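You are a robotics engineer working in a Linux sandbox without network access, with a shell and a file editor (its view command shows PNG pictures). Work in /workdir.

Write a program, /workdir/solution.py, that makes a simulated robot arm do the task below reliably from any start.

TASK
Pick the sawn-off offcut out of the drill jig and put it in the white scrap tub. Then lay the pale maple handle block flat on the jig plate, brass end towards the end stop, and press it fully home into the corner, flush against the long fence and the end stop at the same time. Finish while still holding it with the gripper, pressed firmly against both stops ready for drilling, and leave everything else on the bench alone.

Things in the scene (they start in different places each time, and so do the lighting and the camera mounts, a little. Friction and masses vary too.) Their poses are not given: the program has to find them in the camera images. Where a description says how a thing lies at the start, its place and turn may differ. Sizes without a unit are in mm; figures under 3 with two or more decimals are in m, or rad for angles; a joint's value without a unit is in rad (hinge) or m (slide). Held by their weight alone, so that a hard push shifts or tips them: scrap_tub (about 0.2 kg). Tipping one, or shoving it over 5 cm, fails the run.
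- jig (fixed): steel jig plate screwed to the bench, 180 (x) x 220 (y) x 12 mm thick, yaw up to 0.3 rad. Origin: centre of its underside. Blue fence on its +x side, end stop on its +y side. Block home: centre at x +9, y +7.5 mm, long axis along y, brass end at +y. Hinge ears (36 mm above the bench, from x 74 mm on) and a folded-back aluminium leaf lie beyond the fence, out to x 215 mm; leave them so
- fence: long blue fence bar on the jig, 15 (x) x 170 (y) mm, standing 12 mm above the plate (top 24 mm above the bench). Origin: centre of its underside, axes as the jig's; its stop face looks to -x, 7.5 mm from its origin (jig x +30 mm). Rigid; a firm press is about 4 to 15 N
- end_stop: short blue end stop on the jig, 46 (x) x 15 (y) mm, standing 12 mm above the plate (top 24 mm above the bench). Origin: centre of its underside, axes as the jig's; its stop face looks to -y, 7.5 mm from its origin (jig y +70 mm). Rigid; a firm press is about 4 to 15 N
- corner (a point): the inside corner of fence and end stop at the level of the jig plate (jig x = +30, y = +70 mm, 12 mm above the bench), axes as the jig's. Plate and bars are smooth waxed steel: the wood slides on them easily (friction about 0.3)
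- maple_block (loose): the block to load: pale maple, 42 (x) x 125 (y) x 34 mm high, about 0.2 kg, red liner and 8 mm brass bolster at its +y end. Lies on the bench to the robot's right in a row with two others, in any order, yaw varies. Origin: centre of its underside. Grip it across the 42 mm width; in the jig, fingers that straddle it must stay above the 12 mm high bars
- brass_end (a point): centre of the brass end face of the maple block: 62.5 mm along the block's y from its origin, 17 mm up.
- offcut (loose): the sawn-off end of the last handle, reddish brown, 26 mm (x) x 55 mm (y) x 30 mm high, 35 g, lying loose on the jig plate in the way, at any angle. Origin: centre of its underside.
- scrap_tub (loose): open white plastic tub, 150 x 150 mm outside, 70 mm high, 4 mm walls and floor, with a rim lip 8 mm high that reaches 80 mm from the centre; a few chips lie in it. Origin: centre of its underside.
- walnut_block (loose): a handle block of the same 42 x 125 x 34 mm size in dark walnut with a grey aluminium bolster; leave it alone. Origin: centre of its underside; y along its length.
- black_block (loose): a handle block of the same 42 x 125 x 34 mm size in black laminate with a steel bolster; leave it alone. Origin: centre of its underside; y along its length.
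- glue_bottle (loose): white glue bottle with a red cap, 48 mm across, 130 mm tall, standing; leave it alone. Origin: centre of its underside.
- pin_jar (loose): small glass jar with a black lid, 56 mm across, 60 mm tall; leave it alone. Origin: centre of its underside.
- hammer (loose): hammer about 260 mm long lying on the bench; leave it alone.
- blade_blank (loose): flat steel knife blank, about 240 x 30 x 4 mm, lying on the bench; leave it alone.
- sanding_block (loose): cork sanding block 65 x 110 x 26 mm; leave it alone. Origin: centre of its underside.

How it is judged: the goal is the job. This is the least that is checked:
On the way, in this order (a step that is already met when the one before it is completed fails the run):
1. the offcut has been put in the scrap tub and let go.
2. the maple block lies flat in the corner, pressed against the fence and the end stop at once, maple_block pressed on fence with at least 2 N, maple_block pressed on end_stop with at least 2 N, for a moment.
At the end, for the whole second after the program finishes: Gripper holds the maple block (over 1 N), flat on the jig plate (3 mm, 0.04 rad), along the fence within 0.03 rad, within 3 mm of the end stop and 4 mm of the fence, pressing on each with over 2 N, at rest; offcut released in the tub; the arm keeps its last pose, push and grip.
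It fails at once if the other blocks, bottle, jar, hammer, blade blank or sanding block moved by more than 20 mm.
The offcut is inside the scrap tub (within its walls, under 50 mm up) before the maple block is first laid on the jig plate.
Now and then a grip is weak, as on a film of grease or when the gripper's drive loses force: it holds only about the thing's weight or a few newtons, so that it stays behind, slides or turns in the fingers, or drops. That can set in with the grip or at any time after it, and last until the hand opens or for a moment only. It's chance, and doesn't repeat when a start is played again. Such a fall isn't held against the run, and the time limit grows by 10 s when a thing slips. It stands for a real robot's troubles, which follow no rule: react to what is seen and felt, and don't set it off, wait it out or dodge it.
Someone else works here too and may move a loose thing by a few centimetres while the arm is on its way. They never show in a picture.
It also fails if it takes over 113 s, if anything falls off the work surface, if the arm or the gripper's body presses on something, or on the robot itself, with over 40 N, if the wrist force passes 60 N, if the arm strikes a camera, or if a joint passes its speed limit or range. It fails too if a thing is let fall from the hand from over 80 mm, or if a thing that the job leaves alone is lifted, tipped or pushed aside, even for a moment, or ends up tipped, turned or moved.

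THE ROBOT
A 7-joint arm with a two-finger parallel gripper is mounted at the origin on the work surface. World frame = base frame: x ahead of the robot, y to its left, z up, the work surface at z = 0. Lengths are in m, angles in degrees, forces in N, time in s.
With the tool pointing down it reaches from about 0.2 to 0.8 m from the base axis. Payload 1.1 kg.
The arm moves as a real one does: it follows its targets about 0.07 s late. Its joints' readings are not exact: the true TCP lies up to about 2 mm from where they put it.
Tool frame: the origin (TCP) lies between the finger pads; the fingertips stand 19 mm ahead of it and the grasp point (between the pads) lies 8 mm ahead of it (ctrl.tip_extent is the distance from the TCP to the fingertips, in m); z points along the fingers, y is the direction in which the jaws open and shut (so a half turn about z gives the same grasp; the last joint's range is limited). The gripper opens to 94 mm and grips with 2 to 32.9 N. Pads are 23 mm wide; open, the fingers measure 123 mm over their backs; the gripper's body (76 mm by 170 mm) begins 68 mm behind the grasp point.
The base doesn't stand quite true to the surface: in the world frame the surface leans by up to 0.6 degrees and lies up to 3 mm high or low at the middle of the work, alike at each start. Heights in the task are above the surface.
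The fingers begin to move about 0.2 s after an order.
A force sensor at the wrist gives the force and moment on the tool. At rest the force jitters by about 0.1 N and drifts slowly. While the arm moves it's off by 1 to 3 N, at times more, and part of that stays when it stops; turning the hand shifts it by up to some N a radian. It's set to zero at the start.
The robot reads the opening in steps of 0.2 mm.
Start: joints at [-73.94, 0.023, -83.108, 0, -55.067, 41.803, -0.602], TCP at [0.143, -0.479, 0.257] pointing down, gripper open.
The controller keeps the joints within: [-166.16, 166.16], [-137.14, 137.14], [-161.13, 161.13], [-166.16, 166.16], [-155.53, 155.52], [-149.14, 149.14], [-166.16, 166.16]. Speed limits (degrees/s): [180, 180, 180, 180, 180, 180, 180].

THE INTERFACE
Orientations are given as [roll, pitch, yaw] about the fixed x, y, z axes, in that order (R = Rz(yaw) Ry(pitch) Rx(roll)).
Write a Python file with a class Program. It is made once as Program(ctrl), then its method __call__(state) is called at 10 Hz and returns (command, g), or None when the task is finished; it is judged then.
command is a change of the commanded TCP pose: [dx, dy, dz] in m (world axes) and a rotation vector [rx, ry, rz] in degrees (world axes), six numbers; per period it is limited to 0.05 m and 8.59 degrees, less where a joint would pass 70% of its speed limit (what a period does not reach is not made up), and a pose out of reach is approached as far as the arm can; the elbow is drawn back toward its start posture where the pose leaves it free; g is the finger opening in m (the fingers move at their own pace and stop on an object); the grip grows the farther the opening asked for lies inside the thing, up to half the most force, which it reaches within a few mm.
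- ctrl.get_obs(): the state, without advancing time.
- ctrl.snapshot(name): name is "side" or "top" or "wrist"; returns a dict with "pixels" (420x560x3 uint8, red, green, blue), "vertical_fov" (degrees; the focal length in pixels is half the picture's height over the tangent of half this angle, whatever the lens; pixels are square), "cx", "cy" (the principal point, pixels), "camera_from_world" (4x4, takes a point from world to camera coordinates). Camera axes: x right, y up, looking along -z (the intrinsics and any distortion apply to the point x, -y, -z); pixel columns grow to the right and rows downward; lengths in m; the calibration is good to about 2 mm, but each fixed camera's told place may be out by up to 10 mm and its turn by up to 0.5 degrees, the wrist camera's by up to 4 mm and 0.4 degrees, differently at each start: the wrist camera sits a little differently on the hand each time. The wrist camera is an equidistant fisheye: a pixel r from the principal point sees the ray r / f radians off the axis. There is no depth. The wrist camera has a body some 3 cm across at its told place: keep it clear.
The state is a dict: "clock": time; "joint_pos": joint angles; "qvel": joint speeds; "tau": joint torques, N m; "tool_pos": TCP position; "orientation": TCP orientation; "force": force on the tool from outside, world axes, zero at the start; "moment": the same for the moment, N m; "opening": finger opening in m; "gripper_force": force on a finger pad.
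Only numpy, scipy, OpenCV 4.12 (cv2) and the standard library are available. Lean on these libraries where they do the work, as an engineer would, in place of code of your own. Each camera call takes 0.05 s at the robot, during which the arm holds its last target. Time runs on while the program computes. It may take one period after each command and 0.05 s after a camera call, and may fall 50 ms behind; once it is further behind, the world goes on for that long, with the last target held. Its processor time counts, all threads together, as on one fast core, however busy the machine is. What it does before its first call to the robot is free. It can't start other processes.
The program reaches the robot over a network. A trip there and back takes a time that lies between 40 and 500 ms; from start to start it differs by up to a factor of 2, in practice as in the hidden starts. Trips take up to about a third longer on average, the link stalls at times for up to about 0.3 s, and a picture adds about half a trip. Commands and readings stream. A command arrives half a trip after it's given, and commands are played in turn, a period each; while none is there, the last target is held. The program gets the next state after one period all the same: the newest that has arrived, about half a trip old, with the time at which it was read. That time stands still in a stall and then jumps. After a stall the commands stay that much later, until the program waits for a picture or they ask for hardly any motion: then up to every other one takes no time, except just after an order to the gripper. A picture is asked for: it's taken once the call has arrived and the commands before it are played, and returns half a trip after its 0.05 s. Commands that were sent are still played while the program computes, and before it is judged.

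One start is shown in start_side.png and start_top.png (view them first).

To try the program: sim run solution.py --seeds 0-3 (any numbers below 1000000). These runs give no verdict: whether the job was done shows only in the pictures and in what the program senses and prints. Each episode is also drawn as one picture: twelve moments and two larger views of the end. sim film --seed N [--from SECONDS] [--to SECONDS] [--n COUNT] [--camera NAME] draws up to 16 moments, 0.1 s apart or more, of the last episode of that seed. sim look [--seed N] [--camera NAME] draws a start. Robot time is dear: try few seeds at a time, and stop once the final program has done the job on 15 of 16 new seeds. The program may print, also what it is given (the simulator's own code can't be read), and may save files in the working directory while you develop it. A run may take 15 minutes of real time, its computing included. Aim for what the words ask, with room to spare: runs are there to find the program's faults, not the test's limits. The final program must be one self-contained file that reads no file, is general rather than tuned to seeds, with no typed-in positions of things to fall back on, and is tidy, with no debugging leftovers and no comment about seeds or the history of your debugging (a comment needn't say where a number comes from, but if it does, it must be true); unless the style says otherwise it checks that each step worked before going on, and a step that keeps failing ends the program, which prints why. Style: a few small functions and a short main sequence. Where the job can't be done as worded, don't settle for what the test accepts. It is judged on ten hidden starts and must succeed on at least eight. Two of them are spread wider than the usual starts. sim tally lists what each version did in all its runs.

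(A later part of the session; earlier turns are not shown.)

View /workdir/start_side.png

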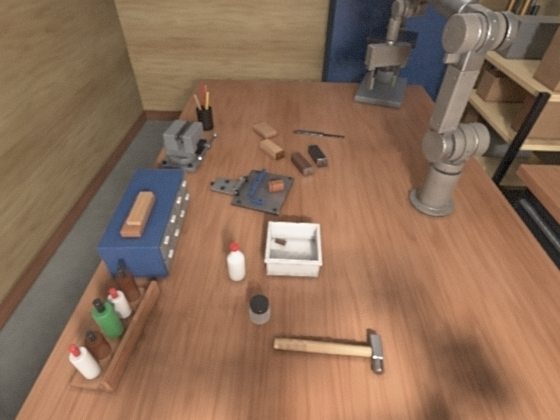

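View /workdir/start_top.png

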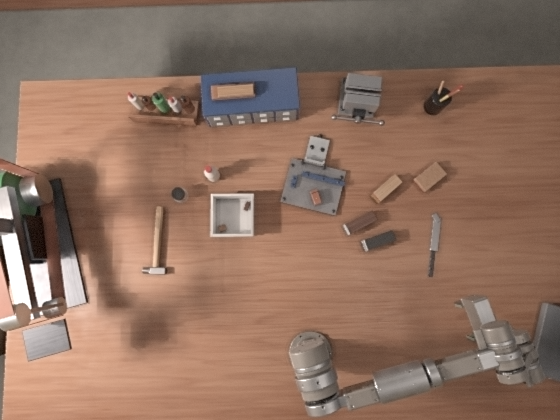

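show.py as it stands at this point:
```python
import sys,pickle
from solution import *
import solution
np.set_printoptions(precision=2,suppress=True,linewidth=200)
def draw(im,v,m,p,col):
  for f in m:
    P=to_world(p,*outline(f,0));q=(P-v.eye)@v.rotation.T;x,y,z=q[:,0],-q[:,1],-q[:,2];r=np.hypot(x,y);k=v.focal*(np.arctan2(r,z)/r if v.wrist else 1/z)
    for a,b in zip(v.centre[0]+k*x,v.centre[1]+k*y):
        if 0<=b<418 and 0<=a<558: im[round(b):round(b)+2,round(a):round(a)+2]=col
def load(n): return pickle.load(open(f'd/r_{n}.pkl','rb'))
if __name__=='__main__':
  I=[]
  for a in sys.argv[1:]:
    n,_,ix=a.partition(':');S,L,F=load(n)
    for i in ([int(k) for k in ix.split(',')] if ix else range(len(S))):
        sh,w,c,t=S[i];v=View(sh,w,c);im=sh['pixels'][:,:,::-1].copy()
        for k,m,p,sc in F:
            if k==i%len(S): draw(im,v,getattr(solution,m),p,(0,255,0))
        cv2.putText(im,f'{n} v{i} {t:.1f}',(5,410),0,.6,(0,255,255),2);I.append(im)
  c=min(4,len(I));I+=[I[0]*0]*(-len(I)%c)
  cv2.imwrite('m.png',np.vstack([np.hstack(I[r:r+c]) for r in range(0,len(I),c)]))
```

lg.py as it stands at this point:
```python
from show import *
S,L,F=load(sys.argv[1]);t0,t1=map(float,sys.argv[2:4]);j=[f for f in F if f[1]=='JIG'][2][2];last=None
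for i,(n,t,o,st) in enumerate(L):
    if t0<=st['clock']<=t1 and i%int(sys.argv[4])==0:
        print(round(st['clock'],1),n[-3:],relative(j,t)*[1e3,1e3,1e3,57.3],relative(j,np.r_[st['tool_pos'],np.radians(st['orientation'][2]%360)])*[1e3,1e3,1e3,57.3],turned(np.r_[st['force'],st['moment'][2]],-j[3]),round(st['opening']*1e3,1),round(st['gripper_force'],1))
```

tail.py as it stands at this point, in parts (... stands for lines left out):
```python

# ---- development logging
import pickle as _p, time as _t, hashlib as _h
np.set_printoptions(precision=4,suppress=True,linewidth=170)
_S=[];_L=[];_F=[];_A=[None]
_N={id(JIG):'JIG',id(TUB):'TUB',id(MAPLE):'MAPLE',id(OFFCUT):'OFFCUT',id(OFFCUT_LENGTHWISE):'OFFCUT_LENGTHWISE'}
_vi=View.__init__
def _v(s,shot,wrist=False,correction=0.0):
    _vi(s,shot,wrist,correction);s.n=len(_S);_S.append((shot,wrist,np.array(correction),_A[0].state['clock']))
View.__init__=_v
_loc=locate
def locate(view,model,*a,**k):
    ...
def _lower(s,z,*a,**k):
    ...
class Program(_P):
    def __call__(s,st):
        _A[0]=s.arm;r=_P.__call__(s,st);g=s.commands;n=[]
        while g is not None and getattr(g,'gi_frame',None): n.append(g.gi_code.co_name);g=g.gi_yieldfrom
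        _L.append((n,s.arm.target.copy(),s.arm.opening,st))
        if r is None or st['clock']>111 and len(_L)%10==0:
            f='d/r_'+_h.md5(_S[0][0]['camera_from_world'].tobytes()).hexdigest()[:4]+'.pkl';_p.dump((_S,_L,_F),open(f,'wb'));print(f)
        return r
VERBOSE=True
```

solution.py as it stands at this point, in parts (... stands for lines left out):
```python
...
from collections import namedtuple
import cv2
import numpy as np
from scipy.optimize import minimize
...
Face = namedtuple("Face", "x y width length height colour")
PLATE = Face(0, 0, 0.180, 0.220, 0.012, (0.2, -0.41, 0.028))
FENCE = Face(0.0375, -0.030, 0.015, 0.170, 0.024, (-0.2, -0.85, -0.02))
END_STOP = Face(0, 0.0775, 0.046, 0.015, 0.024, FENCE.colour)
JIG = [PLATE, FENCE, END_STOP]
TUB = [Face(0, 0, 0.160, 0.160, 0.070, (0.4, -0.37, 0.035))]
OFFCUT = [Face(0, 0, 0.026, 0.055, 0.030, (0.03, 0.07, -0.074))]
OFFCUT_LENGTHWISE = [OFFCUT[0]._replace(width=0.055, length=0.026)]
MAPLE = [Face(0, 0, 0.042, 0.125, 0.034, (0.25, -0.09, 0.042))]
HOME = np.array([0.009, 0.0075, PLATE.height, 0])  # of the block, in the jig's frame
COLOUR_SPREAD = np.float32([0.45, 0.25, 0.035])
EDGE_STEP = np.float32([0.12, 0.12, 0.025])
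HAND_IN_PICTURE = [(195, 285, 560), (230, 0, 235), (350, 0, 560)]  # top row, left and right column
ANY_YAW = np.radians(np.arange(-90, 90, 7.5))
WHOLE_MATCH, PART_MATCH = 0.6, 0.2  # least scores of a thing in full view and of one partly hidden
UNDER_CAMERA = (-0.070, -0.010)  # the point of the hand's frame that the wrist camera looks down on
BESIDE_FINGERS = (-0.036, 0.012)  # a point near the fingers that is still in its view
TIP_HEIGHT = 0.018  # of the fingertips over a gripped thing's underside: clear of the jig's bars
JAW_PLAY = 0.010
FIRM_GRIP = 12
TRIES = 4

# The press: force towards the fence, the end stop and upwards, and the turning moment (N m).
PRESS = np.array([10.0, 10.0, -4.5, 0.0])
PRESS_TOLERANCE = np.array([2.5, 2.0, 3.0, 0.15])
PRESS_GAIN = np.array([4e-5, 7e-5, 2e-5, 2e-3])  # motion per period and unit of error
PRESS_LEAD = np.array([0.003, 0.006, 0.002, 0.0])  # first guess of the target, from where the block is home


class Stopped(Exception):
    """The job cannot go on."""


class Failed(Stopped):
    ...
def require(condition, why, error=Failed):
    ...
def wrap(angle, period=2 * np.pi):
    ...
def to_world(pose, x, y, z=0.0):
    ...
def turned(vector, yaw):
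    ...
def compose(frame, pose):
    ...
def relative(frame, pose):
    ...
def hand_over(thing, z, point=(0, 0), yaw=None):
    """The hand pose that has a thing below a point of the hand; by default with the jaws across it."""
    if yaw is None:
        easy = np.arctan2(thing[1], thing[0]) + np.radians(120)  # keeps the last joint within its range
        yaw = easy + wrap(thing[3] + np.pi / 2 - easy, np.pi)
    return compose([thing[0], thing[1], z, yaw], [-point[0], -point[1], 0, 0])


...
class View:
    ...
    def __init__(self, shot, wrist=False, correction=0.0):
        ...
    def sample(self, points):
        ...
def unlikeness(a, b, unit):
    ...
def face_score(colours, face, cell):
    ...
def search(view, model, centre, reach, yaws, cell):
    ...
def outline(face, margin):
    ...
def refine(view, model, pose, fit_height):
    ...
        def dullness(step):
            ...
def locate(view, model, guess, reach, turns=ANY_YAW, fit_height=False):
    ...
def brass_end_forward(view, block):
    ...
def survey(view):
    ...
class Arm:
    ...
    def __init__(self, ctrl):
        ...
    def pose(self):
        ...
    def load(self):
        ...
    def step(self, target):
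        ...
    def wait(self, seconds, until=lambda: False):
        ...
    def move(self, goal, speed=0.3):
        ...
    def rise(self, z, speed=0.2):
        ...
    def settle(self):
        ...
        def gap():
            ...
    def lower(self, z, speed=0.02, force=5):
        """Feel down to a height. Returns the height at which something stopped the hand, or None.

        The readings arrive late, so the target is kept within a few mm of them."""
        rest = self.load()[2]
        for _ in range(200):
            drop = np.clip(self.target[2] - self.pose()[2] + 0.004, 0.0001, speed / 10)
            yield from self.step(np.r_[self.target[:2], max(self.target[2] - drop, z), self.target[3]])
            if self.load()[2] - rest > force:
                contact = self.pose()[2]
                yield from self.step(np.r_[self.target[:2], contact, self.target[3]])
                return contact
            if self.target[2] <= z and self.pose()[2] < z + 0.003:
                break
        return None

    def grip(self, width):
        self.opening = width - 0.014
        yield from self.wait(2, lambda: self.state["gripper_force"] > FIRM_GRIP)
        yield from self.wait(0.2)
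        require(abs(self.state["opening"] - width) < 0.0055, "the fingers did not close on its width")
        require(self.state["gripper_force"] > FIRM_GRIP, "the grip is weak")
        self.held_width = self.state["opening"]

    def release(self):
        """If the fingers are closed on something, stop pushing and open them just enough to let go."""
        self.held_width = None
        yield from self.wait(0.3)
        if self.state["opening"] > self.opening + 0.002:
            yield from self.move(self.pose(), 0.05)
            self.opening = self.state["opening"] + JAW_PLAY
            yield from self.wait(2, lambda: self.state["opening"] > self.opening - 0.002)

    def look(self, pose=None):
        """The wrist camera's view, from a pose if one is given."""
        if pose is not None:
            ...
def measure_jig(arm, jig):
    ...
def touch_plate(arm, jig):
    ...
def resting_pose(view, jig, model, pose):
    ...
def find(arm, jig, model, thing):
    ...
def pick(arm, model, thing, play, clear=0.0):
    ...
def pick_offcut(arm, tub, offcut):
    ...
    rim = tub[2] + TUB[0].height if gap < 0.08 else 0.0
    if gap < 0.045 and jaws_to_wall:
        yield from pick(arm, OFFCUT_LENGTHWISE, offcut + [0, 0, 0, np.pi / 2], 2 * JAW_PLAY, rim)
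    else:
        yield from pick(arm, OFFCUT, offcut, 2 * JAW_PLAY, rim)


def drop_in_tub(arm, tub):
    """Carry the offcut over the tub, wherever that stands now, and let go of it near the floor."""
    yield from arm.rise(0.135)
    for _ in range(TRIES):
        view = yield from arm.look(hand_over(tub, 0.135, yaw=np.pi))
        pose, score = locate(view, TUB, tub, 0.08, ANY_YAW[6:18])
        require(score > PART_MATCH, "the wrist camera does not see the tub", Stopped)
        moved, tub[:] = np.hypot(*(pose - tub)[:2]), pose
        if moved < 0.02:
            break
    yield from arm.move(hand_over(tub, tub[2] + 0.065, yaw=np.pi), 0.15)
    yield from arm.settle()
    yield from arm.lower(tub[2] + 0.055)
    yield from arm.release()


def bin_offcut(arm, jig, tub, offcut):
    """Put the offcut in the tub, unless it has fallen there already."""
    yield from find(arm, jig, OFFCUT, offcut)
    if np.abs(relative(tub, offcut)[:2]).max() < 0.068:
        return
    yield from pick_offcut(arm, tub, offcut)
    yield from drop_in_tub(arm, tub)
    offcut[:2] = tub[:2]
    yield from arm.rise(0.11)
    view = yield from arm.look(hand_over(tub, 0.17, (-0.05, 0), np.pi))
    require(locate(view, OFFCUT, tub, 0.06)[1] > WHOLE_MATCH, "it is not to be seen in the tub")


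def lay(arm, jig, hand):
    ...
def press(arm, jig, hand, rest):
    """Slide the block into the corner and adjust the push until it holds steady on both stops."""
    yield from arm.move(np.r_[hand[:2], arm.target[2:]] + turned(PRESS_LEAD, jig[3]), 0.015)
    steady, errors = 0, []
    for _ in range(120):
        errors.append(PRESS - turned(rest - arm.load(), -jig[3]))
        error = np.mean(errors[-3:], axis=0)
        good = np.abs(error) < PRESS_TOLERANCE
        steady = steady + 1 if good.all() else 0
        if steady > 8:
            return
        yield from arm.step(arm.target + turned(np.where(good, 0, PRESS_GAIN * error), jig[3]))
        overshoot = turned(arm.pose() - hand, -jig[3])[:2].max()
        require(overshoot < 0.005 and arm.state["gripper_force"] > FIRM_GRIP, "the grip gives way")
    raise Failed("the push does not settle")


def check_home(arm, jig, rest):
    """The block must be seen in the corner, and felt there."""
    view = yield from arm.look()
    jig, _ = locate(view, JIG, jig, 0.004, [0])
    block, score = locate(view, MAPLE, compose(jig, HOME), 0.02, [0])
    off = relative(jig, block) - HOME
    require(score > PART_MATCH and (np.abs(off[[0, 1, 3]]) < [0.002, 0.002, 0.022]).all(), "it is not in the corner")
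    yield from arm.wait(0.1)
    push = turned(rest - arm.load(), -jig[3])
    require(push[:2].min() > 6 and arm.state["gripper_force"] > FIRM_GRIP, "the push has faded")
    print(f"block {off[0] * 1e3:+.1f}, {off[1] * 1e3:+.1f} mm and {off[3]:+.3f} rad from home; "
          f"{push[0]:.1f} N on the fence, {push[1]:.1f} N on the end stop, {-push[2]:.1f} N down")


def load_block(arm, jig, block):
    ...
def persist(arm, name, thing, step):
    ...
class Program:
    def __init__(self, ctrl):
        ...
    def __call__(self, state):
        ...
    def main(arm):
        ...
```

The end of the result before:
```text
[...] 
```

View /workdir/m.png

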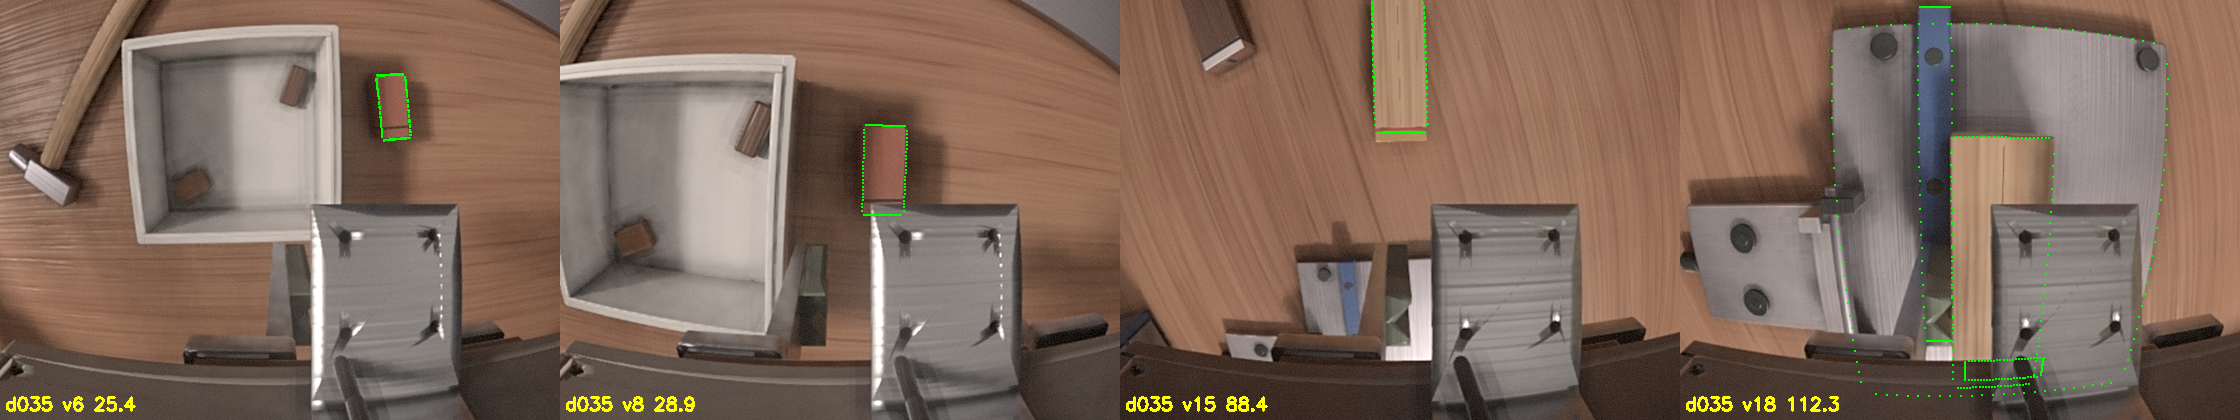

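```bash
cd /workdir; cat > t7.py <<'E'
from show import *
import glob
D=pickle.load(open(glob.glob('d/probe*')[0],'rb'));R=[];SC=[]
for s in range(108):
    sh=dict(D[0][1]);sh['pixels']=cv2.imread(f'looks/top_{s}.png')[:,:,::-1].copy();v=View(sh)
    j,t,m=survey(v);o,_=locate(v,OFFCUT,j+[0,0,.012,0],.14)
    x,y=np.meshgrid(np.arange(.35,.78,.002),np.arange(.1,.6,.002));c=v.sample(np.stack([x,y,x*0+.12],-1));i=np.nan_to_num(c[...,2]).argmin();b=np.array([x.flat[i],y.flat[i]])
    d=min(np.hypot(*(o[:2]+u*(t-o)[:2]-b)) for u in np.linspace(0,1,50));R.append((d,s,np.hypot(*(t[:2]-b)),np.hypot(*(o[:2]-b)),np.hypot(*(j[:2]-b)),c[...,2].flat[i]))
    SC.append(np.r_[j,t,m])
R=np.array(R);np.set_printoptions(precision=3);print(R[R[:,0].argsort()][:8],R.min(0))
P=np.load('poses.npy');SC=np.array(SC);print(np.abs(SC[:36].reshape(36,3,4)-P[:,:3])[...,:2].max());print(SC.min(0),SC.max(0));r=np.hypot(SC[:,8],SC[:,9]);print(r.argsort()[[0,1,-2,-1]],np.sort(r)[[0,1,-2,-1]],SC[:,0].argsort()[[0,-1]])
E
python3 t7.py
```

```text
[[  0.104  31.      0.166   0.353   0.296  -0.179]
 [  0.116 105.      0.194   0.25    0.256  -0.188]
 [  0.127  74.      0.147   0.219   0.188  -0.148]
 [  0.136  75.      0.148   0.315   0.269  -0.175]
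 [  0.137  98.      0.144   0.344   0.343  -0.107]
 [  0.138  33.      0.153   0.435   0.382  -0.184]
 [  0.138  97.      0.143   0.246   0.223  -0.169]
 [  0.138  84.      0.186   0.321   0.305  -0.151]] [ 0.104  0.     0.141  0.184  0.18  -0.231]
0.006194609361152348
[ 0.422 -0.139  0.    -0.305  0.317  0.241  0.    -0.16   0.302 -0.42   0.    -0.584] [ 0.672  0.229  0.     0.321  0.614  0.481  0.     0.173  0.663 -0.141  0.     0.975]
[67 75 11 65] [0.454 0.467 0.735 0.736] [94 70]
```

```bash
cd /workdir; python3 - <<'E'
s=open('solution.py').read()
def rep(a,b):
    global s
    assert s.count(a)==1,a
    s=s.replace(a,b)
def between(a,b,new):
    global s
    i=s.index(a);j=s.index(b,i);s=s[:i]+new+s[j:]
rep("[10.0, 10.0, -4.5, 0.0]","[10.0, 10.5, -4.5, 0.0]")
rep("[2.5, 2.0, 3.0, 0.15]","[2.5, 2.5, 3.0, 0.15]")
rep("[0.003, 0.006, 0.002, 0.0]","[0.0045, 0.0065, 0.003, 0.0]")
rep("        rest = self.load()[2]\n","        rest, lead = self.load()[2], 0.003 + 0.15 * speed\n")
rep("self.pose()[2] + 0.004,","self.pose()[2] + lead,")
between("    def grip(","    def release",'''    def grip(self, width):
        """Close on a thing of about this width; open and close again if the grip feels weak."""
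        for _ in range(TRIES):
            self.opening = width - 0.014
            yield from self.wait(2, lambda: self.state["gripper_force"] > 0.5)
            yield from self.wait(0.4)
            require(abs(self.state["opening"] - width) < 0.0055, "the fingers did not close on its width")
            if self.state["gripper_force"] > FIRM_GRIP:
                self.held_width = self.state["opening"]
                return
            print(f"{self.state['clock']:.1f} s: weak grip, gripping again")
            yield from self.release()
        raise Failed("the grip stays weak")

''')
between("def drop_in_tub","    yield from arm.move(hand_over(tub, tub[2] + 0.065",'''def find_tub(arm, tub):
    """Go over the tub and update its pose, following it if it has been moved."""
    yield from arm.rise(0.135)
    for _ in range(TRIES):
        view = yield from arm.look(hand_over(tub, 0.135, yaw=np.pi))
        pose, score = locate(view, TUB, tub, 0.08, ANY_YAW[6:18])
        require(score > PART_MATCH, "the wrist camera does not see the tub", Stopped)
        moved, tub[:] = np.hypot(*(pose - tub)[:2]), pose
        if moved < 0.02:
            return
    raise Stopped("the tub does not stay in one place")


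def drop_in_tub(arm, tub):
    """Carry the offcut to the tub and let go of it just above the floor."""
    yield from find_tub(arm, tub)
''')
rep('''    if np.abs(relative(tub, offcut)[:2]).max() < 0.068:
        return
''','''    if np.abs(relative(tub, offcut)[:2]).max() < 0.11:
        yield from find_tub(arm, tub)
        if np.abs(relative(tub, offcut)[:2]).max() < 0.072:
            return
''')
rep('''        overshoot = turned(arm.pose() - hand, -jig[3])[:2].max()
        require(overshoot < 0.005 and''','''        x, y, z, _ = turned(arm.pose() - hand, -jig[3])
        require(max(x, y, -z) < 0.005 and''')
open('solution.py','w').write(s)
E
cat solution.py tail.py | sed 's/VERBOSE=True/VERBOSE=False/' > dev.py; for s in 67 65 70; do sim run dev.py --seeds $s; done
```

```text
seed 67: ran (53.48 s, 0.84 s of it while the program computed)
  peaks (forces smoothed over 0.04 s; joint_speed as a share of its limit): {'wrist_N': 21.43, 'joint_speed': 0.47}
  printed:
    block +0.4, -2.0 mm and +0.004 rad from home; 9.2 N on the fence, 12.3 N on the end stop, 6.8 N down
    d/r_0b13.pkl
seed 67 drawn, picture: /workdir/pics/film_12_67.png
1 run
seed 65: ran (60.48 s, 0.88 s of it while the program computed)
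  peaks (forces smoothed over 0.04 s; joint_speed as a share of its limit): {'wrist_N': 17.98, 'joint_speed': 0.46}; upsets: ['scrap_tub was moved 23 mm at 21.0 s']
  printed:
    block +0.4, +1.0 mm and -0.002 rad from home; 9.0 N on the fence, 11.3 N on the end stop, 6.4 N down
    d/r_e6e3.pkl
seed 65 drawn, picture: /workdir/pics/film_13_65.png
1 run
seed 70: ran (69.33 s, 0.97 s of it while the program computed)
  peaks (forces smoothed over 0.04 s; joint_speed as a share of its limit): {'wrist_N': 15.7, 'joint_speed': 0.46}; upsets: ['scrap_tub was moved 34 mm at 22.3 s']
  printed:
    block -0.1, +0.5 mm and +0.003 rad from home; 7.9 N on the fence, 9.1 N on the end stop, 7.0 N down
    d/r_f5af.pkl
seed 70 drawn, picture: /workdir/pics/film_14_70.png
1 run
```

```bash
cd /workdir; python3 lg.py 0b13 46 54 4; python3 - <<'E'
from show import *
import glob
np.set_printoptions(precision=2)
for f in sorted(glob.glob('d/r_*')):
    S,L,F=pickle.load(open(f,'rb'));J=[x[2] for x in F if x[1]=='JIG'];j=(J[1]+J[2])/2;j[2]=J[-1][2];b=F[-1][2];st=L[-1][3]
    v=View(*S[-1][:3]);k=[1e3,1e3,1e3,57.3]
    j2=refine(v,JIG,J[-1],True);b2=refine(v,MAPLE,b,True)
    print(f[4:8],'jig',relative(j,J[-1])*k,'block',(relative(j,b)-HOME)*k,'rel',(relative(J[-1],b)-HOME)*k,'relz',(relative(j2,b2)-HOME)*k,'hand',(relative(j,np.r_[st['tool_pos'],0])-HOME)[:3]*1e3)
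E
python3 show.py 0b13:-2,-1 e6e3:-1; python3 -c "
import cv2;i=cv2.imread('/workdir/m.png');cv2.imwrite('/workdir/m.png',cv2.resize(i[:,560:],None,fx=1.7,fy=1.7))"
```

View /workdir/m.png

```text
46.3 ['_lower', 'lower', 'step'] [ 4.76 -3.08 57.06 90.04] [ 4.76 -2.92 61.25 90.08] [ 0.01  0.03 -1.78 -0.01] 42.0 16.4
46.7 ['_lower', 'lower', 'step'] [ 4.76 -3.08 53.5  90.04] [ 4.81 -2.91 57.83 90.07] [ 0.8   0.1  -1.59 -0.01] 42.0 16.4
47.1 ['_lower', 'lower', 'step'] [ 4.76 -3.08 49.93 90.04] [ 4.81 -2.91 54.28 90.07] [ 0.95 -0.12 -1.87 -0.01] 42.0 16.4
47.5 ['_lower', 'lower', 'step'] [ 4.76 -3.08 46.42 90.04] [ 4.8  -2.9  50.77 90.07] [-0.76  0.26  2.91 -0.01] 42.0 16.4
47.9 ['press', 'move', 'step'] [ 5.45 -2.25 50.92 90.04] [ 4.79 -2.92 50.65 90.08] [-5.74  0.96 20.2  -0.  ] 42.0 16.5
48.3 ['press', 'move', 'step'] [ 7.99  0.73 51.58 90.04] [ 4.8  -2.92 50.65 90.08] [-4.19  1.3  18.51 -0.01] 42.0 16.5
48.7 ['press', 'move', 'step'] [11.36  4.69 52.46 90.04] [ 5.56 -2.88 50.71 89.79] [-4.17  0.37 12.49  0.04] 42.0 16.5
49.1 ['press', 'move', 'step'] [14.45  8.32 53.27 90.04] [ 9.04 -2.11 50.72 89.51] [-1.81 -2.1   7.77 -0.01] 42.0 16.4
49.5 ['press', 'move', 'step'] [16.16 10.33 53.72 90.04] [12.25  2.95 50.86 89.67] [-0.69  0.29 -1.65  0.02] 42.0 16.4
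49.9 ['load_block', 'press', 'step'] [17.   10.43 53.67 90.04] [12.55  3.48 51.35 89.89] [ -4.1  -10.88   0.46   0.04] 42.0 16.4
50.3 ['load_block', 'press', 'step'] [17.73 10.43 53.67 90.04] [12.64  3.49 51.39 89.89] [ -6.2  -11.46   2.82   0.05] 42.0 16.4
50.7 ['load_block', 'press', 'step'] [17.96 10.43 53.67 90.04] [12.71  3.51 51.43 89.89] [ -7.89 -11.89   4.37   0.05] 42.0 16.4
51.1 ['load_block', 'press', 'step'] [17.96 10.43 53.67 90.04] [12.71  3.52 51.42 89.89] [ -8.45 -12.06   5.06   0.05] 42.0 16.4
52.0 [] [17.96 10.43 53.67 90.04] [12.73  3.49 51.44 89.89] [ -8.58 -12.14   4.88   0.05] 42.0 16.4
0b13 jig [ 0.42  0.09  0.   -0.04] block [ 0.83 -1.89  0.    0.2 ] rel [ 0.41 -1.98  0.    0.24] relz [ 0.38 -2.28  0.78  0.38] hand [ 0.98 -0.44 37.5 ]
1dd6 jig [ 0.52  1.32  0.   -0.63] block [ 0.72  0.7   0.   -0.23] rel [ 0.12 -0.52  0.    0.4 ] relz [ 0.08 -1.29 -0.49  0.39] hand [ 0.89  0.07 38.06]
4d00 jig [ 0.34  1.11  0.   -0.19] block [ 0.87  1.55  0.   -0.15] rel [0.5  0.47 0.   0.05] relz [0.45 0.51 0.41 0.07] hand [ 1.36  0.86 36.98]
5366 jig [ 1.48  1.37  0.   -0.17] block [ 1.97  0.38  0.   -0.22] rel [ 0.47 -0.97  0.   -0.05] relz [ 0.68  0.58  0.62 -0.24] hand [ 1.25 -0.24 39.03]
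6e5c jig [-0.06  0.63  0.   -0.19] block [ 0.32  0.63  0.   -0.15] rel [0.35 0.04 0.   0.04] relz [ 0.47 -0.51 -2.17  0.09] hand [ 1.18  0.14 37.97]
8cc6 jig [ 0.62  1.    0.   -0.2 ] block [ 1.3   1.33  0.   -0.33] rel [ 0.66  0.37  0.   -0.13] relz [ 0.65  0.46  0.89 -0.01] hand [ 1.02 -0.05 38.45]
bf6e jig [0.7  1.17 0.   0.01] block [ 1.2   1.38  0.   -0.  ] rel [ 0.5   0.21  0.   -0.01] relz [ 0.5  -0.99 -1.94  0.16] hand [ 0.91  0.02 37.9 ]
d035 jig [-0.3   0.33  0.   -0.16] block [-0.03  0.78  0.    0.09] rel [0.25 0.47 0.   0.26] relz [ 0.14 -0.75 -2.39  0.46] hand [ 0.77 -0.13 37.01]
d376 jig [ 0.06  0.71  0.   -0.17] block [ 0.24  1.28  0.   -0.03] rel [0.15 0.6  0.   0.14] relz [0.36 1.1  1.98 0.09] hand [ 1.41 -0.28 40.34]
e6e3 jig [ 1.51  2.11  0.   -0.35] block [ 1.99  3.    0.   -0.48] rel [ 0.43  0.95  0.   -0.12] relz [ 0.44  1.11 -0.9  -0.01] hand [ 0.95  1.22 38.43]
f274 jig [ 1.16  1.43  0.   -0.23] block [1.72 1.53 0.   0.28] rel [0.54 0.14 0.   0.51] relz [0.36 0.06 3.12 0.7 ] hand [ 0.88  0.01 37.55]
f5af jig [ 1.17  0.87  0.   -0.42] block [ 1.17  1.29  0.   -0.23] rel [-0.05  0.48  0.    0.19] relz [-0.16 -0.17 -0.53  0.07] hand [ 1.37 -0.2  35.75]
```

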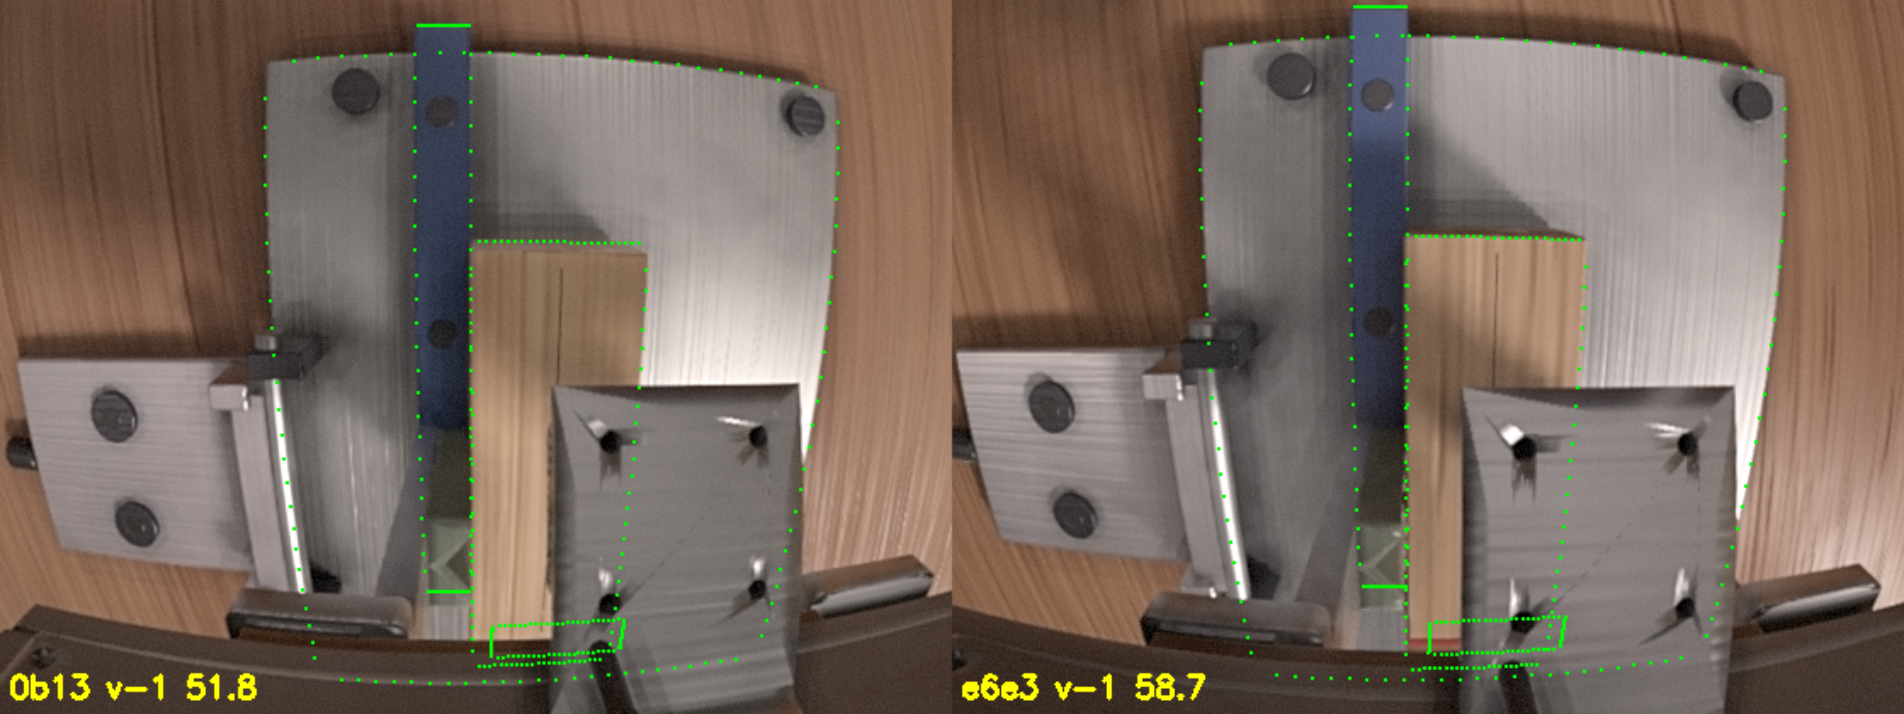

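```bash
cd /workdir; sed -i 's/\[0.0045, 0.0065, 0.003, 0.0\]/[0.0045, 0.0065, 0.002, 0.0]/; s/< \[0.002, 0.002, 0.022\]/< [0.002, 0.0035, 0.022]/' solution.py; sed -n '1,60p;190,500p' solution.py; awk 'length>120' solution.py; wc -l solution.py
```

```text
"""Bin the offcut, then load the maple block into the drill jig and hold it pressed home.

Lengths are in m, angles in rad, forces in N. A pose is (x, y, z, yaw): of the centre of a
thing's underside, or of the TCP with the tool pointing down. Every routine that moves the arm
is a generator that yields one command per period.
"""
from collections import namedtuple

import cv2
import numpy as np
from scipy.optimize import minimize

cv2.setNumThreads(1)

# A thing is modelled by its top faces: centre, size and height in its own frame, and colour.
# A colour is (log brightness, red over blue, green over both), less that of the bench.
Face = namedtuple("Face", "x y width length height colour")
PLATE = Face(0, 0, 0.180, 0.220, 0.012, (0.2, -0.41, 0.028))
FENCE = Face(0.0375, -0.030, 0.015, 0.170, 0.024, (-0.2, -0.85, -0.02))
END_STOP = Face(0, 0.0775, 0.046, 0.015, 0.024, FENCE.colour)
JIG = [PLATE, FENCE, END_STOP]
TUB = [Face(0, 0, 0.160, 0.160, 0.070, (0.4, -0.37, 0.035))]
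OFFCUT = [Face(0, 0, 0.026, 0.055, 0.030, (0.03, 0.07, -0.074))]
OFFCUT_LENGTHWISE = [OFFCUT[0]._replace(width=0.055, length=0.026)]
MAPLE = [Face(0, 0, 0.042, 0.125, 0.034, (0.25, -0.09, 0.042))]
HOME = np.array([0.009, 0.0075, PLATE.height, 0])  # of the block, in the jig's frame

COLOUR_SPREAD = np.float32([0.45, 0.25, 0.035])
EDGE_STEP = np.float32([0.12, 0.12, 0.025])
HAND_IN_PICTURE = [(195, 285, 560), (230, 0, 235), (350, 0, 560)]  # top row, left and right column
ANY_YAW = np.radians(np.arange(-90, 90, 7.5))
WHOLE_MATCH, PART_MATCH = 0.6, 0.2  # least scores of a thing in full view and of one partly hidden

UNDER_CAMERA = (-0.070, -0.010)  # the point of the hand's frame that the wrist camera looks down on
BESIDE_FINGERS = (-0.036, 0.012)  # a point near the fingers that is still in its view
TIP_HEIGHT = 0.018  # of the fingertips over a gripped thing's underside: clear of the jig's bars
JAW_PLAY = 0.010
FIRM_GRIP = 12
TRIES = 4

# The press: force towards the fence, the end stop and upwards, and the turning moment (N m).
PRESS = np.array([10.0, 10.5, -4.5, 0.0])
PRESS_TOLERANCE = np.array([2.5, 2.5, 3.0, 0.15])
PRESS_GAIN = np.array([4e-5, 7e-5, 2e-5, 2e-3])  # motion per period and unit of error
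PRESS_LEAD = np.array([0.0045, 0.0065, 0.002, 0.0])  # first guess of the target, from where the block is home


class Stopped(Exception):
    """The job cannot go on."""


class Failed(Stopped):
    """A step did not work, but may be tried again."""


def require(condition, why, error=Failed):
    if not condition:
        raise error(why)




def survey(view):
    """Rough poses of the jig, the tub and the maple block, searched for ahead, left and right of the robot."""
    for name, model, side, turns in (("jig", JIG, 0, ANY_YAW[7:18]), ("tub", TUB, 1, ANY_YAW[6:18]),
                                     ("maple block", MAPLE, -1, ANY_YAW)):
        pose, score = locate(view, model, np.array([0.48, 0.3 * side, 0, 0]), 0.33, turns)
        require(score > PART_MATCH, f"the top camera does not see the {name}")
        yield pose


# ---------------------------------------------------------------- arm

class Arm:
    """Keeps the commanded pose and finger opening, and the newest state."""

    def __init__(self, ctrl):
        self.ctrl, self.state, self.tip = ctrl, ctrl.get_obs(), ctrl.tip_extent
        self.target = np.r_[self.state["tool_pos"], np.radians(self.state["orientation"][2] % 360)]
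        self.opening = self.state["opening"]
        self.camera_error = np.zeros(3)  # in the hand's frame
        self.held_width = None

    def pose(self):
        """The measured pose."""
        yaw = self.target[3] + wrap(np.radians(self.state["orientation"][2]) - self.target[3])
        return np.r_[self.state["tool_pos"], yaw]

    def load(self):
        """Force on the tool and the moment about the vertical."""
        return np.r_[self.state["force"], self.state["moment"][2]]

    def step(self, target):
        change, self.target = target - self.target, np.array(target)
        yield np.r_[change[:3], 0, 0, np.degrees(change[3])], self.opening
        if self.held_width:
            require(self.state["opening"] > self.held_width - 0.006, "it slipped out of the fingers")

    def wait(self, seconds, until=lambda: False):
        for _ in range(round(seconds * 10)):
            if until():
                break
            yield from self.step(self.target)

    def move(self, goal, speed=0.3):
        """Go straight to a pose, starting and stopping smoothly."""
        start, change = self.target, goal - self.target
        periods = int(15 * max(np.linalg.norm(change[:3]) / speed, abs(change[3]) / 1.45)) + 3
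        for u in np.arange(1, periods + 1) / periods:
            yield from self.step(start + change * u * u * (3 - 2 * u))

    def rise(self, z, speed=0.2):
        if z > self.target[2]:
            yield from self.move(np.r_[self.target[:2], z, self.target[3]], speed)

    def settle(self):
        """Wait for the arm to arrive; if it cannot, take where it stopped as the commanded place."""
        def gap():
            return np.linalg.norm((self.pose() - self.target)[:3])
        yield from self.wait(0.2)
        yield from self.wait(1.8, lambda: gap() < 0.002 and np.abs(self.state["qvel"]).max() < 1.5)
        if gap() > 0.004:
            self.target[:3] = self.pose()[:3]

    def lower(self, z, speed=0.02, force=5):
        """Feel down to a height. Returns the height at which something stopped the hand, or None.

        The readings arrive late, so the target is kept within a few mm of them."""
        rest, lead = self.load()[2], 0.003 + 0.15 * speed
        for _ in range(200):
            drop = np.clip(self.target[2] - self.pose()[2] + lead, 0.0001, speed / 10)
            yield from self.step(np.r_[self.target[:2], max(self.target[2] - drop, z), self.target[3]])
            if self.load()[2] - rest > force:
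                contact = self.pose()[2]
                yield from self.step(np.r_[self.target[:2], contact, self.target[3]])
                return contact
            if self.target[2] <= z and self.pose()[2] < z + 0.003:
                break
        return None

    def grip(self, width):
        """Close on a thing of about this width; open and close again if the grip feels weak."""
        for _ in range(TRIES):
            self.opening = width - 0.014
            yield from self.wait(2, lambda: self.state["gripper_force"] > 0.5)
            yield from self.wait(0.4)
            require(abs(self.state["opening"] - width) < 0.0055, "the fingers did not close on its width")
            if self.state["gripper_force"] > FIRM_GRIP:
                self.held_width = self.state["opening"]
                return
            print(f"{self.state['clock']:.1f} s: weak grip, gripping again")
            yield from self.release()
        raise Failed("the grip stays weak")

    def release(self):
        """If the fingers are closed on something, stop pushing and open them just enough to let go."""
        self.held_width = None
        yield from self.wait(0.3)
        if self.state["opening"] > self.opening + 0.002:
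            yield from self.move(self.pose(), 0.05)
            self.opening = self.state["opening"] + JAW_PLAY
            yield from self.wait(2, lambda: self.state["opening"] > self.opening - 0.002)

    def look(self, pose=None):
        """The wrist camera's view, from a pose if one is given."""
        if pose is not None:
            yield from self.move(pose)
            yield from self.settle()
        shot = self.ctrl.snapshot("wrist")
        self.state = self.ctrl.get_obs()
        return View(shot, True, turned(self.camera_error, self.target[3]))


# ---------------------------------------------------------------- steps

def measure_jig(arm, jig):
    """See the jig with the hand turned both ways; the difference is the wrist camera's sideways error."""
    seen = []
    for yaw in (1.5 * np.pi, 0.5 * np.pi):
        view = yield from arm.look(hand_over(jig, 0.24, UNDER_CAMERA, jig[3] + yaw))
        pose, score = locate(view, JIG, jig, 0.04, [0], fit_height=True)
        require(score > 2 * PART_MATCH, "the wrist camera does not see the jig")
        seen.append(pose)
    jig = np.mean(seen, axis=0)
    require(np.linalg.norm(jig - seen[1]) < 0.012, "the two views of the jig disagree")
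    arm.camera_error += turned((jig - seen[1])[:3], -arm.target[3])
    return jig


def touch_plate(arm, jig):
    """Feel the height of the cleared plate. Corrects the jig's pose and the wrist camera's height."""
    level = jig[2] + PLATE.height + arm.tip
    spot = compose(jig, [-0.02, 0, 0, 0])
    arm.opening = 0.0
    yield from arm.move(hand_over(spot, 0.13))
    yield from arm.move(hand_over(spot, level + 0.008), 0.2)
    yield from arm.settle()
    contact = yield from arm.lower(level - 0.010, speed=0.005)
    require(contact, "the fingers did not find the jig plate")
    arm.camera_error[2] += contact - level
    jig[2] += contact - level


def resting_pose(view, jig, model, pose):
    """Fit a thing again at the height of what it lies on: the bench, the plate, or something higher."""
    x, y = relative(jig, pose)[:2]
    level = jig[2] + PLATE.height * (abs(x) < PLATE.width / 2 and abs(y) < PLATE.length / 2)
    over_leaf = 0.06 < x < 0.215 and abs(y) < 0.06
    if over_leaf or model is MAPLE:
        pose, _ = locate(view, model, np.r_[pose[:2], level + 0.015 * over_leaf, pose[3]], 0.015, [0], True)
        if pose[2] > level + 0.008:
            return pose
    return locate(view, model, np.r_[pose[:2], level, pose[3]], 0.015, [0])[0]


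def find(arm, jig, model, thing):
    """Update a loose thing's pose by looking straight down on it; search from higher up if it is not there."""
    near = True
    for _ in range(TRIES):
        yield from arm.rise(0.12)
        view = yield from arm.look(hand_over(thing, 0.19 if near else 0.33, UNDER_CAMERA))
        pose, score = locate(view, model, np.r_[thing[:2], jig[2] + 0.006, thing[3]], 0.11 if near else 0.22)
        pose = resting_pose(view, jig, model, pose) if score > WHOLE_MATCH else None
        centred = near and pose is not None and np.hypot(*(pose - thing)[:2]) < 0.035
        if centred and model is MAPLE:
            pose = brass_end_forward(view, pose)
        require(near or pose is not None, "it is nowhere to be seen")
        near = pose is not None
        if near:
            thing[:] = pose
            if centred:
                return
    raise Failed("cannot get a clear view of it")


def pick(arm, model, thing, play, clear=0.0):
    """Make sure a thing is still in place and grip it across its width, feeling the way below `clear`."""
    top = max(thing[2] + model[0].height, clear) + arm.tip
    bottom = thing[2] + TIP_HEIGHT + arm.tip
    arm.opening = model[0].width + play
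    view = yield from arm.look(hand_over(thing, top + 0.02, BESIDE_FINGERS))
    again, score = locate(view, model, thing, 0.06, np.radians([-15, -7.5, 0, 7.5, 15]))
    moved = np.abs(relative(thing, again))[[0, 1, 3]]
    require(score > PART_MATCH and (moved < [0.4 * play, 0.005, 6 * play]).all(), "it has been moved")
    yield from arm.move(hand_over(thing, top + 0.004), 0.1)
    yield from arm.settle()
    contact = yield from arm.lower(bottom)
    require(contact is None or contact < bottom + 0.006, "a finger came down on something")
    yield from arm.grip(model[0].width)


def pick_offcut(arm, tub, offcut):
    """Grip the offcut; if it has fallen beside the tub, with the jaws along the tub's wall."""
    x, y, _, yaw = relative(tub, offcut)
    gap = max(abs(x), abs(y)) - TUB[0].width / 2
    jaws_to_wall = abs(np.cos(yaw) if abs(x) > abs(y) else np.sin(yaw)) > 0.7
    rim = tub[2] + TUB[0].height if gap < 0.08 else 0.0
    if gap < 0.045 and jaws_to_wall:
        yield from pick(arm, OFFCUT_LENGTHWISE, offcut + [0, 0, 0, np.pi / 2], 2 * JAW_PLAY, rim)
    else:
        yield from pick(arm, OFFCUT, offcut, 2 * JAW_PLAY, rim)


def find_tub(arm, tub):
    """Go over the tub and update its pose, following it if it has been moved."""
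    yield from arm.rise(0.135)
    for _ in range(TRIES):
        view = yield from arm.look(hand_over(tub, 0.135, yaw=np.pi))
        pose, score = locate(view, TUB, tub, 0.08, ANY_YAW[6:18])
        require(score > PART_MATCH, "the wrist camera does not see the tub", Stopped)
        moved, tub[:] = np.hypot(*(pose - tub)[:2]), pose
        if moved < 0.02:
            return
    raise Stopped("the tub does not stay in one place")


def drop_in_tub(arm, tub):
    """Carry the offcut to the tub and let go of it just above the floor."""
    yield from find_tub(arm, tub)
    yield from arm.move(hand_over(tub, tub[2] + 0.065, yaw=np.pi), 0.15)
    yield from arm.settle()
    yield from arm.lower(tub[2] + 0.055)
    yield from arm.release()


def bin_offcut(arm, jig, tub, offcut):
    """Put the offcut in the tub, unless it has fallen there already."""
    yield from find(arm, jig, OFFCUT, offcut)
    if np.abs(relative(tub, offcut)[:2]).max() < 0.11:
        yield from find_tub(arm, tub)
        if np.abs(relative(tub, offcut)[:2]).max() < 0.072:
            return
    yield from pick_offcut(arm, tub, offcut)
    yield from drop_in_tub(arm, tub)
    offcut[:2] = tub[:2]
    yield from arm.rise(0.11)
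    view = yield from arm.look(hand_over(tub, 0.17, (-0.05, 0), np.pi))
    require(locate(view, OFFCUT, tub, 0.06)[1] > WHOLE_MATCH, "it is not to be seen in the tub")


def lay(arm, jig, hand):
    """Lay the block on the plate a little short of both stops. Returns the load read in mid air."""
    short = hand + turned([-0.007, -0.007, 0, 0], jig[3])
    yield from arm.rise(hand[2] + 0.053, 0.12)
    yield from arm.move(np.r_[short[:2], arm.target[2], short[3]], 0.25)
    yield from arm.move(short + [0, 0, 0.016, 0], 0.1)
    yield from arm.settle()
    rest = arm.load()
    contact = yield from arm.lower(short[2] - 0.008, speed=0.009, force=6)
    require(contact is not None and -0.0045 < contact - short[2] < 0.006, "it has shifted in the fingers")
    return rest


def press(arm, jig, hand, rest):
    """Slide the block into the corner and adjust the push until it holds steady on both stops."""
    yield from arm.move(np.r_[hand[:2], arm.target[2:]] + turned(PRESS_LEAD, jig[3]), 0.015)
    steady, errors = 0, []
    for _ in range(120):
        errors.append(PRESS - turned(rest - arm.load(), -jig[3]))
        error = np.mean(errors[-3:], axis=0)
        good = np.abs(error) < PRESS_TOLERANCE
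        steady = steady + 1 if good.all() else 0
        if steady > 8:
            return
        yield from arm.step(arm.target + turned(np.where(good, 0, PRESS_GAIN * error), jig[3]))
        x, y, z, _ = turned(arm.pose() - hand, -jig[3])
        require(max(x, y, -z) < 0.005 and arm.state["gripper_force"] > FIRM_GRIP, "the grip gives way")
    raise Failed("the push does not settle")


def check_home(arm, jig, rest):
    """The block must be seen in the corner, and felt there."""
    view = yield from arm.look()
    jig, _ = locate(view, JIG, jig, 0.004, [0])
    block, score = locate(view, MAPLE, compose(jig, HOME), 0.02, [0])
    off = relative(jig, block) - HOME
    require(score > PART_MATCH and (np.abs(off[[0, 1, 3]]) < [0.002, 0.0035, 0.022]).all(), "it is not in the corner")
    yield from arm.wait(0.1)
    push = turned(rest - arm.load(), -jig[3])
    require(push[:2].min() > 6 and arm.state["gripper_force"] > FIRM_GRIP, "the push has faded")
    print(f"block {off[0] * 1e3:+.1f}, {off[1] * 1e3:+.1f} mm and {off[3]:+.3f} rad from home; "
          f"{push[0]:.1f} N on the fence, {push[1]:.1f} N on the end stop, {-push[2]:.1f} N down")


def load_block(arm, jig, block):
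    """Take the maple block from wherever it lies and hold it pressed home."""
    yield from find(arm, jig, MAPLE, block)
    yield from pick(arm, MAPLE, block, JAW_PLAY)
    hand = compose(compose(jig, HOME), [0, 0, TIP_HEIGHT + arm.tip, arm.target[3] - block[3]])
    hand[3] %= 2 * np.pi
    rest = yield from lay(arm, jig, hand)
    yield from press(arm, jig, hand, rest)
    yield from check_home(arm, jig, rest)


def persist(arm, name, thing, step):
    """Run a step on a thing. After a failure let go, and start again from where the hand left it."""
    for _ in range(TRIES):
        try:
            yield from step()
            return
        except Failed as why:
            print(f"{arm.state['clock']:.1f} s, {name}: {why}")
        if arm.held_width:
            thing[:] = arm.pose() - [0, 0, 0, np.pi / 2]
        yield from arm.release()
    raise Stopped(f"gave up on the {name}")


class Program:
    def __init__(self, ctrl):
520 solution.py
```

```bash
cd /workdir; sed -i 's/0.005, 6 \* play\]/0.005, 0.08]/; s/score > 2 \* PART_MATCH/score > PART_MATCH/; s/require(contact, "the fingers did not find/require(contact is not None, "the fingers did not find/' solution.py
cat solution.py tail.py | sed 's/VERBOSE=True/VERBOSE=False/; s/np.radians(120)  #/np.radians(250)  #/' > devC.py; sim run devC.py --seeds 21
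```

```text
seed 21: ran (72.48 s, 0.88 s of it while the program computed)
  peaks (forces smoothed over 0.04 s; joint_speed as a share of its limit): {'wrist_N': 16.87, 'joint_speed': 0.46}
  printed:
    44.1 s, maple block: it has been moved
    block +0.8, +0.5 mm and -0.010 rad from home; 9.2 N on the fence, 10.2 N on the end stop, 6.2 N down
    d/r_a6bf.pkl
seed 21 drawn, picture: /workdir/pics/film_15_21.png
1 run
```

```bash
cd /workdir; python3 - <<'E'
from show import *
np.set_printoptions(precision=4)
S,L,F=load('a6bf')
for f in F: print(f)
E
python3 show.py a6bf:-5,-4,-2,-1
```

View /workdir/m.png

```text
(0, 'JIG', array([ 0.6462, -0.0259,  0.    , -0.2467]), np.float32(0.48881984))
(0, 'TUB', array([0.4566, 0.4766, 0.    , 0.0365]), np.float32(0.9706526))
(0, 'MAPLE', array([ 0.5372, -0.3664,  0.    , -0.0515]), np.float32(1.0223585))
(1, 'JIG', array([ 0.6349, -0.0327,  0.0007, -0.2402]), np.float32(0.8429088))
(2, 'JIG', array([ 0.6317, -0.0356,  0.0027, -0.2422]), np.float32(0.831469))
(3, 'OFFCUT', array([ 0.6008, -0.0535,  0.0137, -1.3856]), np.float32(1.0490634))
(4, 'OFFCUT', array([ 0.6011, -0.0541,  0.0077, -1.3955]), np.float32(1.0828613))
(4, 'OFFCUT', array([ 0.601 , -0.0538,  0.0137, -1.3857]), np.float32(1.0931206))
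(5, 'OFFCUT', array([ 0.6015, -0.0527,  0.0137, -1.3732]), np.float32(0.65371644))
(6, 'TUB', array([0.4433, 0.4712, 0.0017, 0.0548]), np.float32(0.4161253))
(7, 'OFFCUT', array([0.4381, 0.4755, 0.0017, 1.5186]), np.float32(1.110273))
(8, 'MAPLE', array([ 0.5257, -0.3733,  0.0089, -0.0491]), np.float32(1.0413817))
(8, 'MAPLE', array([ 0.5256, -0.3738,  0.0051, -0.0471]), np.float32(1.0966673))
(8, 'MAPLE', array([ 0.5257, -0.3739,  0.0029, -0.0468]), np.float32(1.0985968))
(9, 'MAPLE', array([ 0.5253, -0.3817,  0.0029, -0.0524]), np.float32(0.61825275))
(10, 'MAPLE', array([ 0.5256, -0.3734,  0.0089, -0.0486]), np.float32(1.1089473))
(10, 'MAPLE', array([ 0.5256, -0.374 ,  0.0055, -0.0505]), np.float32(1.1653752))
(10, 'MAPLE', array([ 0.5257, -0.3739,  0.0029, -0.0503]), np.float32(1.1714418))
(11, 'MAPLE', array([ 0.5258, -0.3736,  0.0029, -0.05  ]), np.float32(0.6019813))
(12, 'JIG', array([ 0.633 , -0.0339,  0.0029, -0.2358]), np.float32(0.54530674))
(12, 'MAPLE', array([ 0.6443, -0.0284,  0.0149, -0.2456]), np.float32(0.44240558))
```

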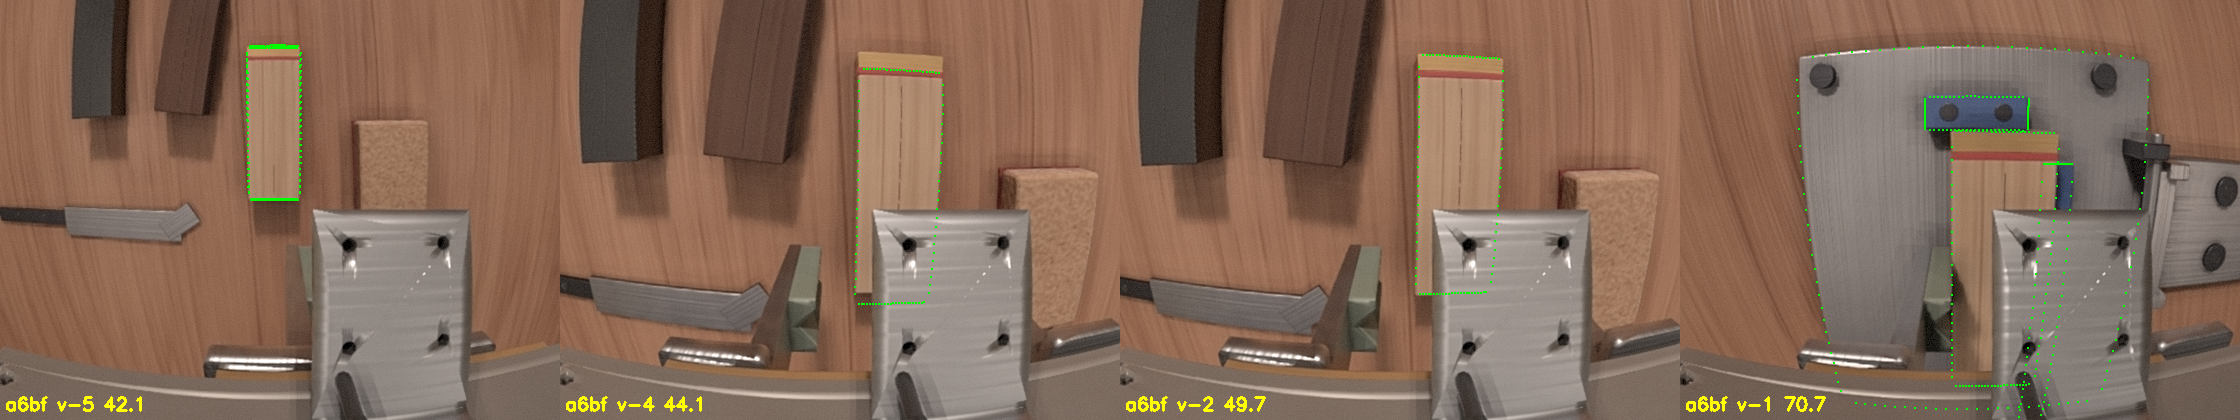

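```bash
cd /workdir; python3 - <<'E'
s=open('solution.py').read()
def rep(a,b):
    global s
    assert s.count(a)==1,a
    s=s.replace(a,b)
rep("HOME = np","MAPLE_WOOD = [MAPLE[0]._replace(y=-0.005, length=0.115)]  # up to the liner, once it is known which end that is\nHOME = np")
rep("pick(arm, MAPLE, block","pick(arm, MAPLE_WOOD, block")
rep("locate(view, MAPLE, compose","locate(view, MAPLE_WOOD, compose")
open('solution.py','w').write(s)
E
sed -i "s/id(MAPLE):'MAPLE'/id(MAPLE):'MAPLE',id(MAPLE_WOOD):'MAPLE_WOOD'/" tail.py
python3 - <<'E'
from show import *
import glob
for f in sorted(glob.glob('d/r_*')):
    S,L,F=pickle.load(open(f,'rb'));J=[x[2] for x in F if x[1]=='JIG'];k=[1e3,1e3,1e3,57.3]
    v=View(*S[-1][:3]);j,_=locate(v,JIG,J[-1],.004,[0]);b,sc=locate(v,MAPLE_WOOD,compose(j,HOME),.02,[0]);o=[(relative(j,b)-HOME)*k,round(float(sc),2)]
    M=[x for x in F if x[1]=='MAPLE'][:-1]
    for a,h in zip(M,M[1:]):
        if h[3]<.8 and h[0]==a[0]+1:
            t=brass_end_forward(View(*S[a[0]][:3]),a[2]);p,sc=locate(View(*S[h[0]][:3]),MAPLE_WOOD,t,.06,np.radians([-15,-7.5,0,7.5,15]));o+=[relative(t,p)*k,round(float(sc),2)]
    print(f[4:8],*o)
E
```

```text
0b13 [ 0.37 -1.97  0.    0.34] 0.49 [ 0.56 -0.24  0.   -0.24] 0.65
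1dd6 [ 0.08 -0.82  0.    0.45] 0.46 [0.71 0.34 0.   0.09] 0.55
4d00 [0.47 0.52 0.   0.1 ] 0.5 [-0.23 -0.1   0.    0.14] 0.56
5366 [ 0.57 -0.95  0.   -0.21] 0.52 [ 1.17  1.13  0.   -0.25] 0.65
6e5c [0.36 0.06 0.   0.07] 0.52 [1.05 0.11 0.   0.28] 0.59
8cc6 [ 0.57  0.37  0.   -0.  ] 0.46 [ 0.78  0.58  0.   -0.12] 0.58
a6bf [ 0.97 10.45  0.   -0.38] 0.46 [ 0.18  2.2   0.   -0.08] 0.66 [0.06 2.17 0.   0.09] 0.65
bf6e [ 0.49 -1.04  0.    0.01] 0.51 [ 1.53  0.42  0.   -0.05] 0.67 [0.46 0.84 0.   0.06] 0.63
d035 [0.17 0.44 0.   0.39] 0.53 [-0.1   0.28  0.   -0.5 ] 0.61 [ 0.04  0.1   0.   -0.39] 0.61
d376 [ 0.12 -2.04  0.    0.25] 0.47 [-0.22  0.3   0.    0.04] 0.58
e6e3 [ 0.43  0.96  0.   -0.06] 0.45 [ 1.41  0.71  0.   -0.2 ] 0.53
f274 [0.61 0.19 0.   0.44] 0.51 [0.85 0.34 0.   0.1 ] 0.6
f5af [0.05 0.49 0.   0.05] 0.51 [ 0.64  0.27  0.   -0.14] 0.67
```

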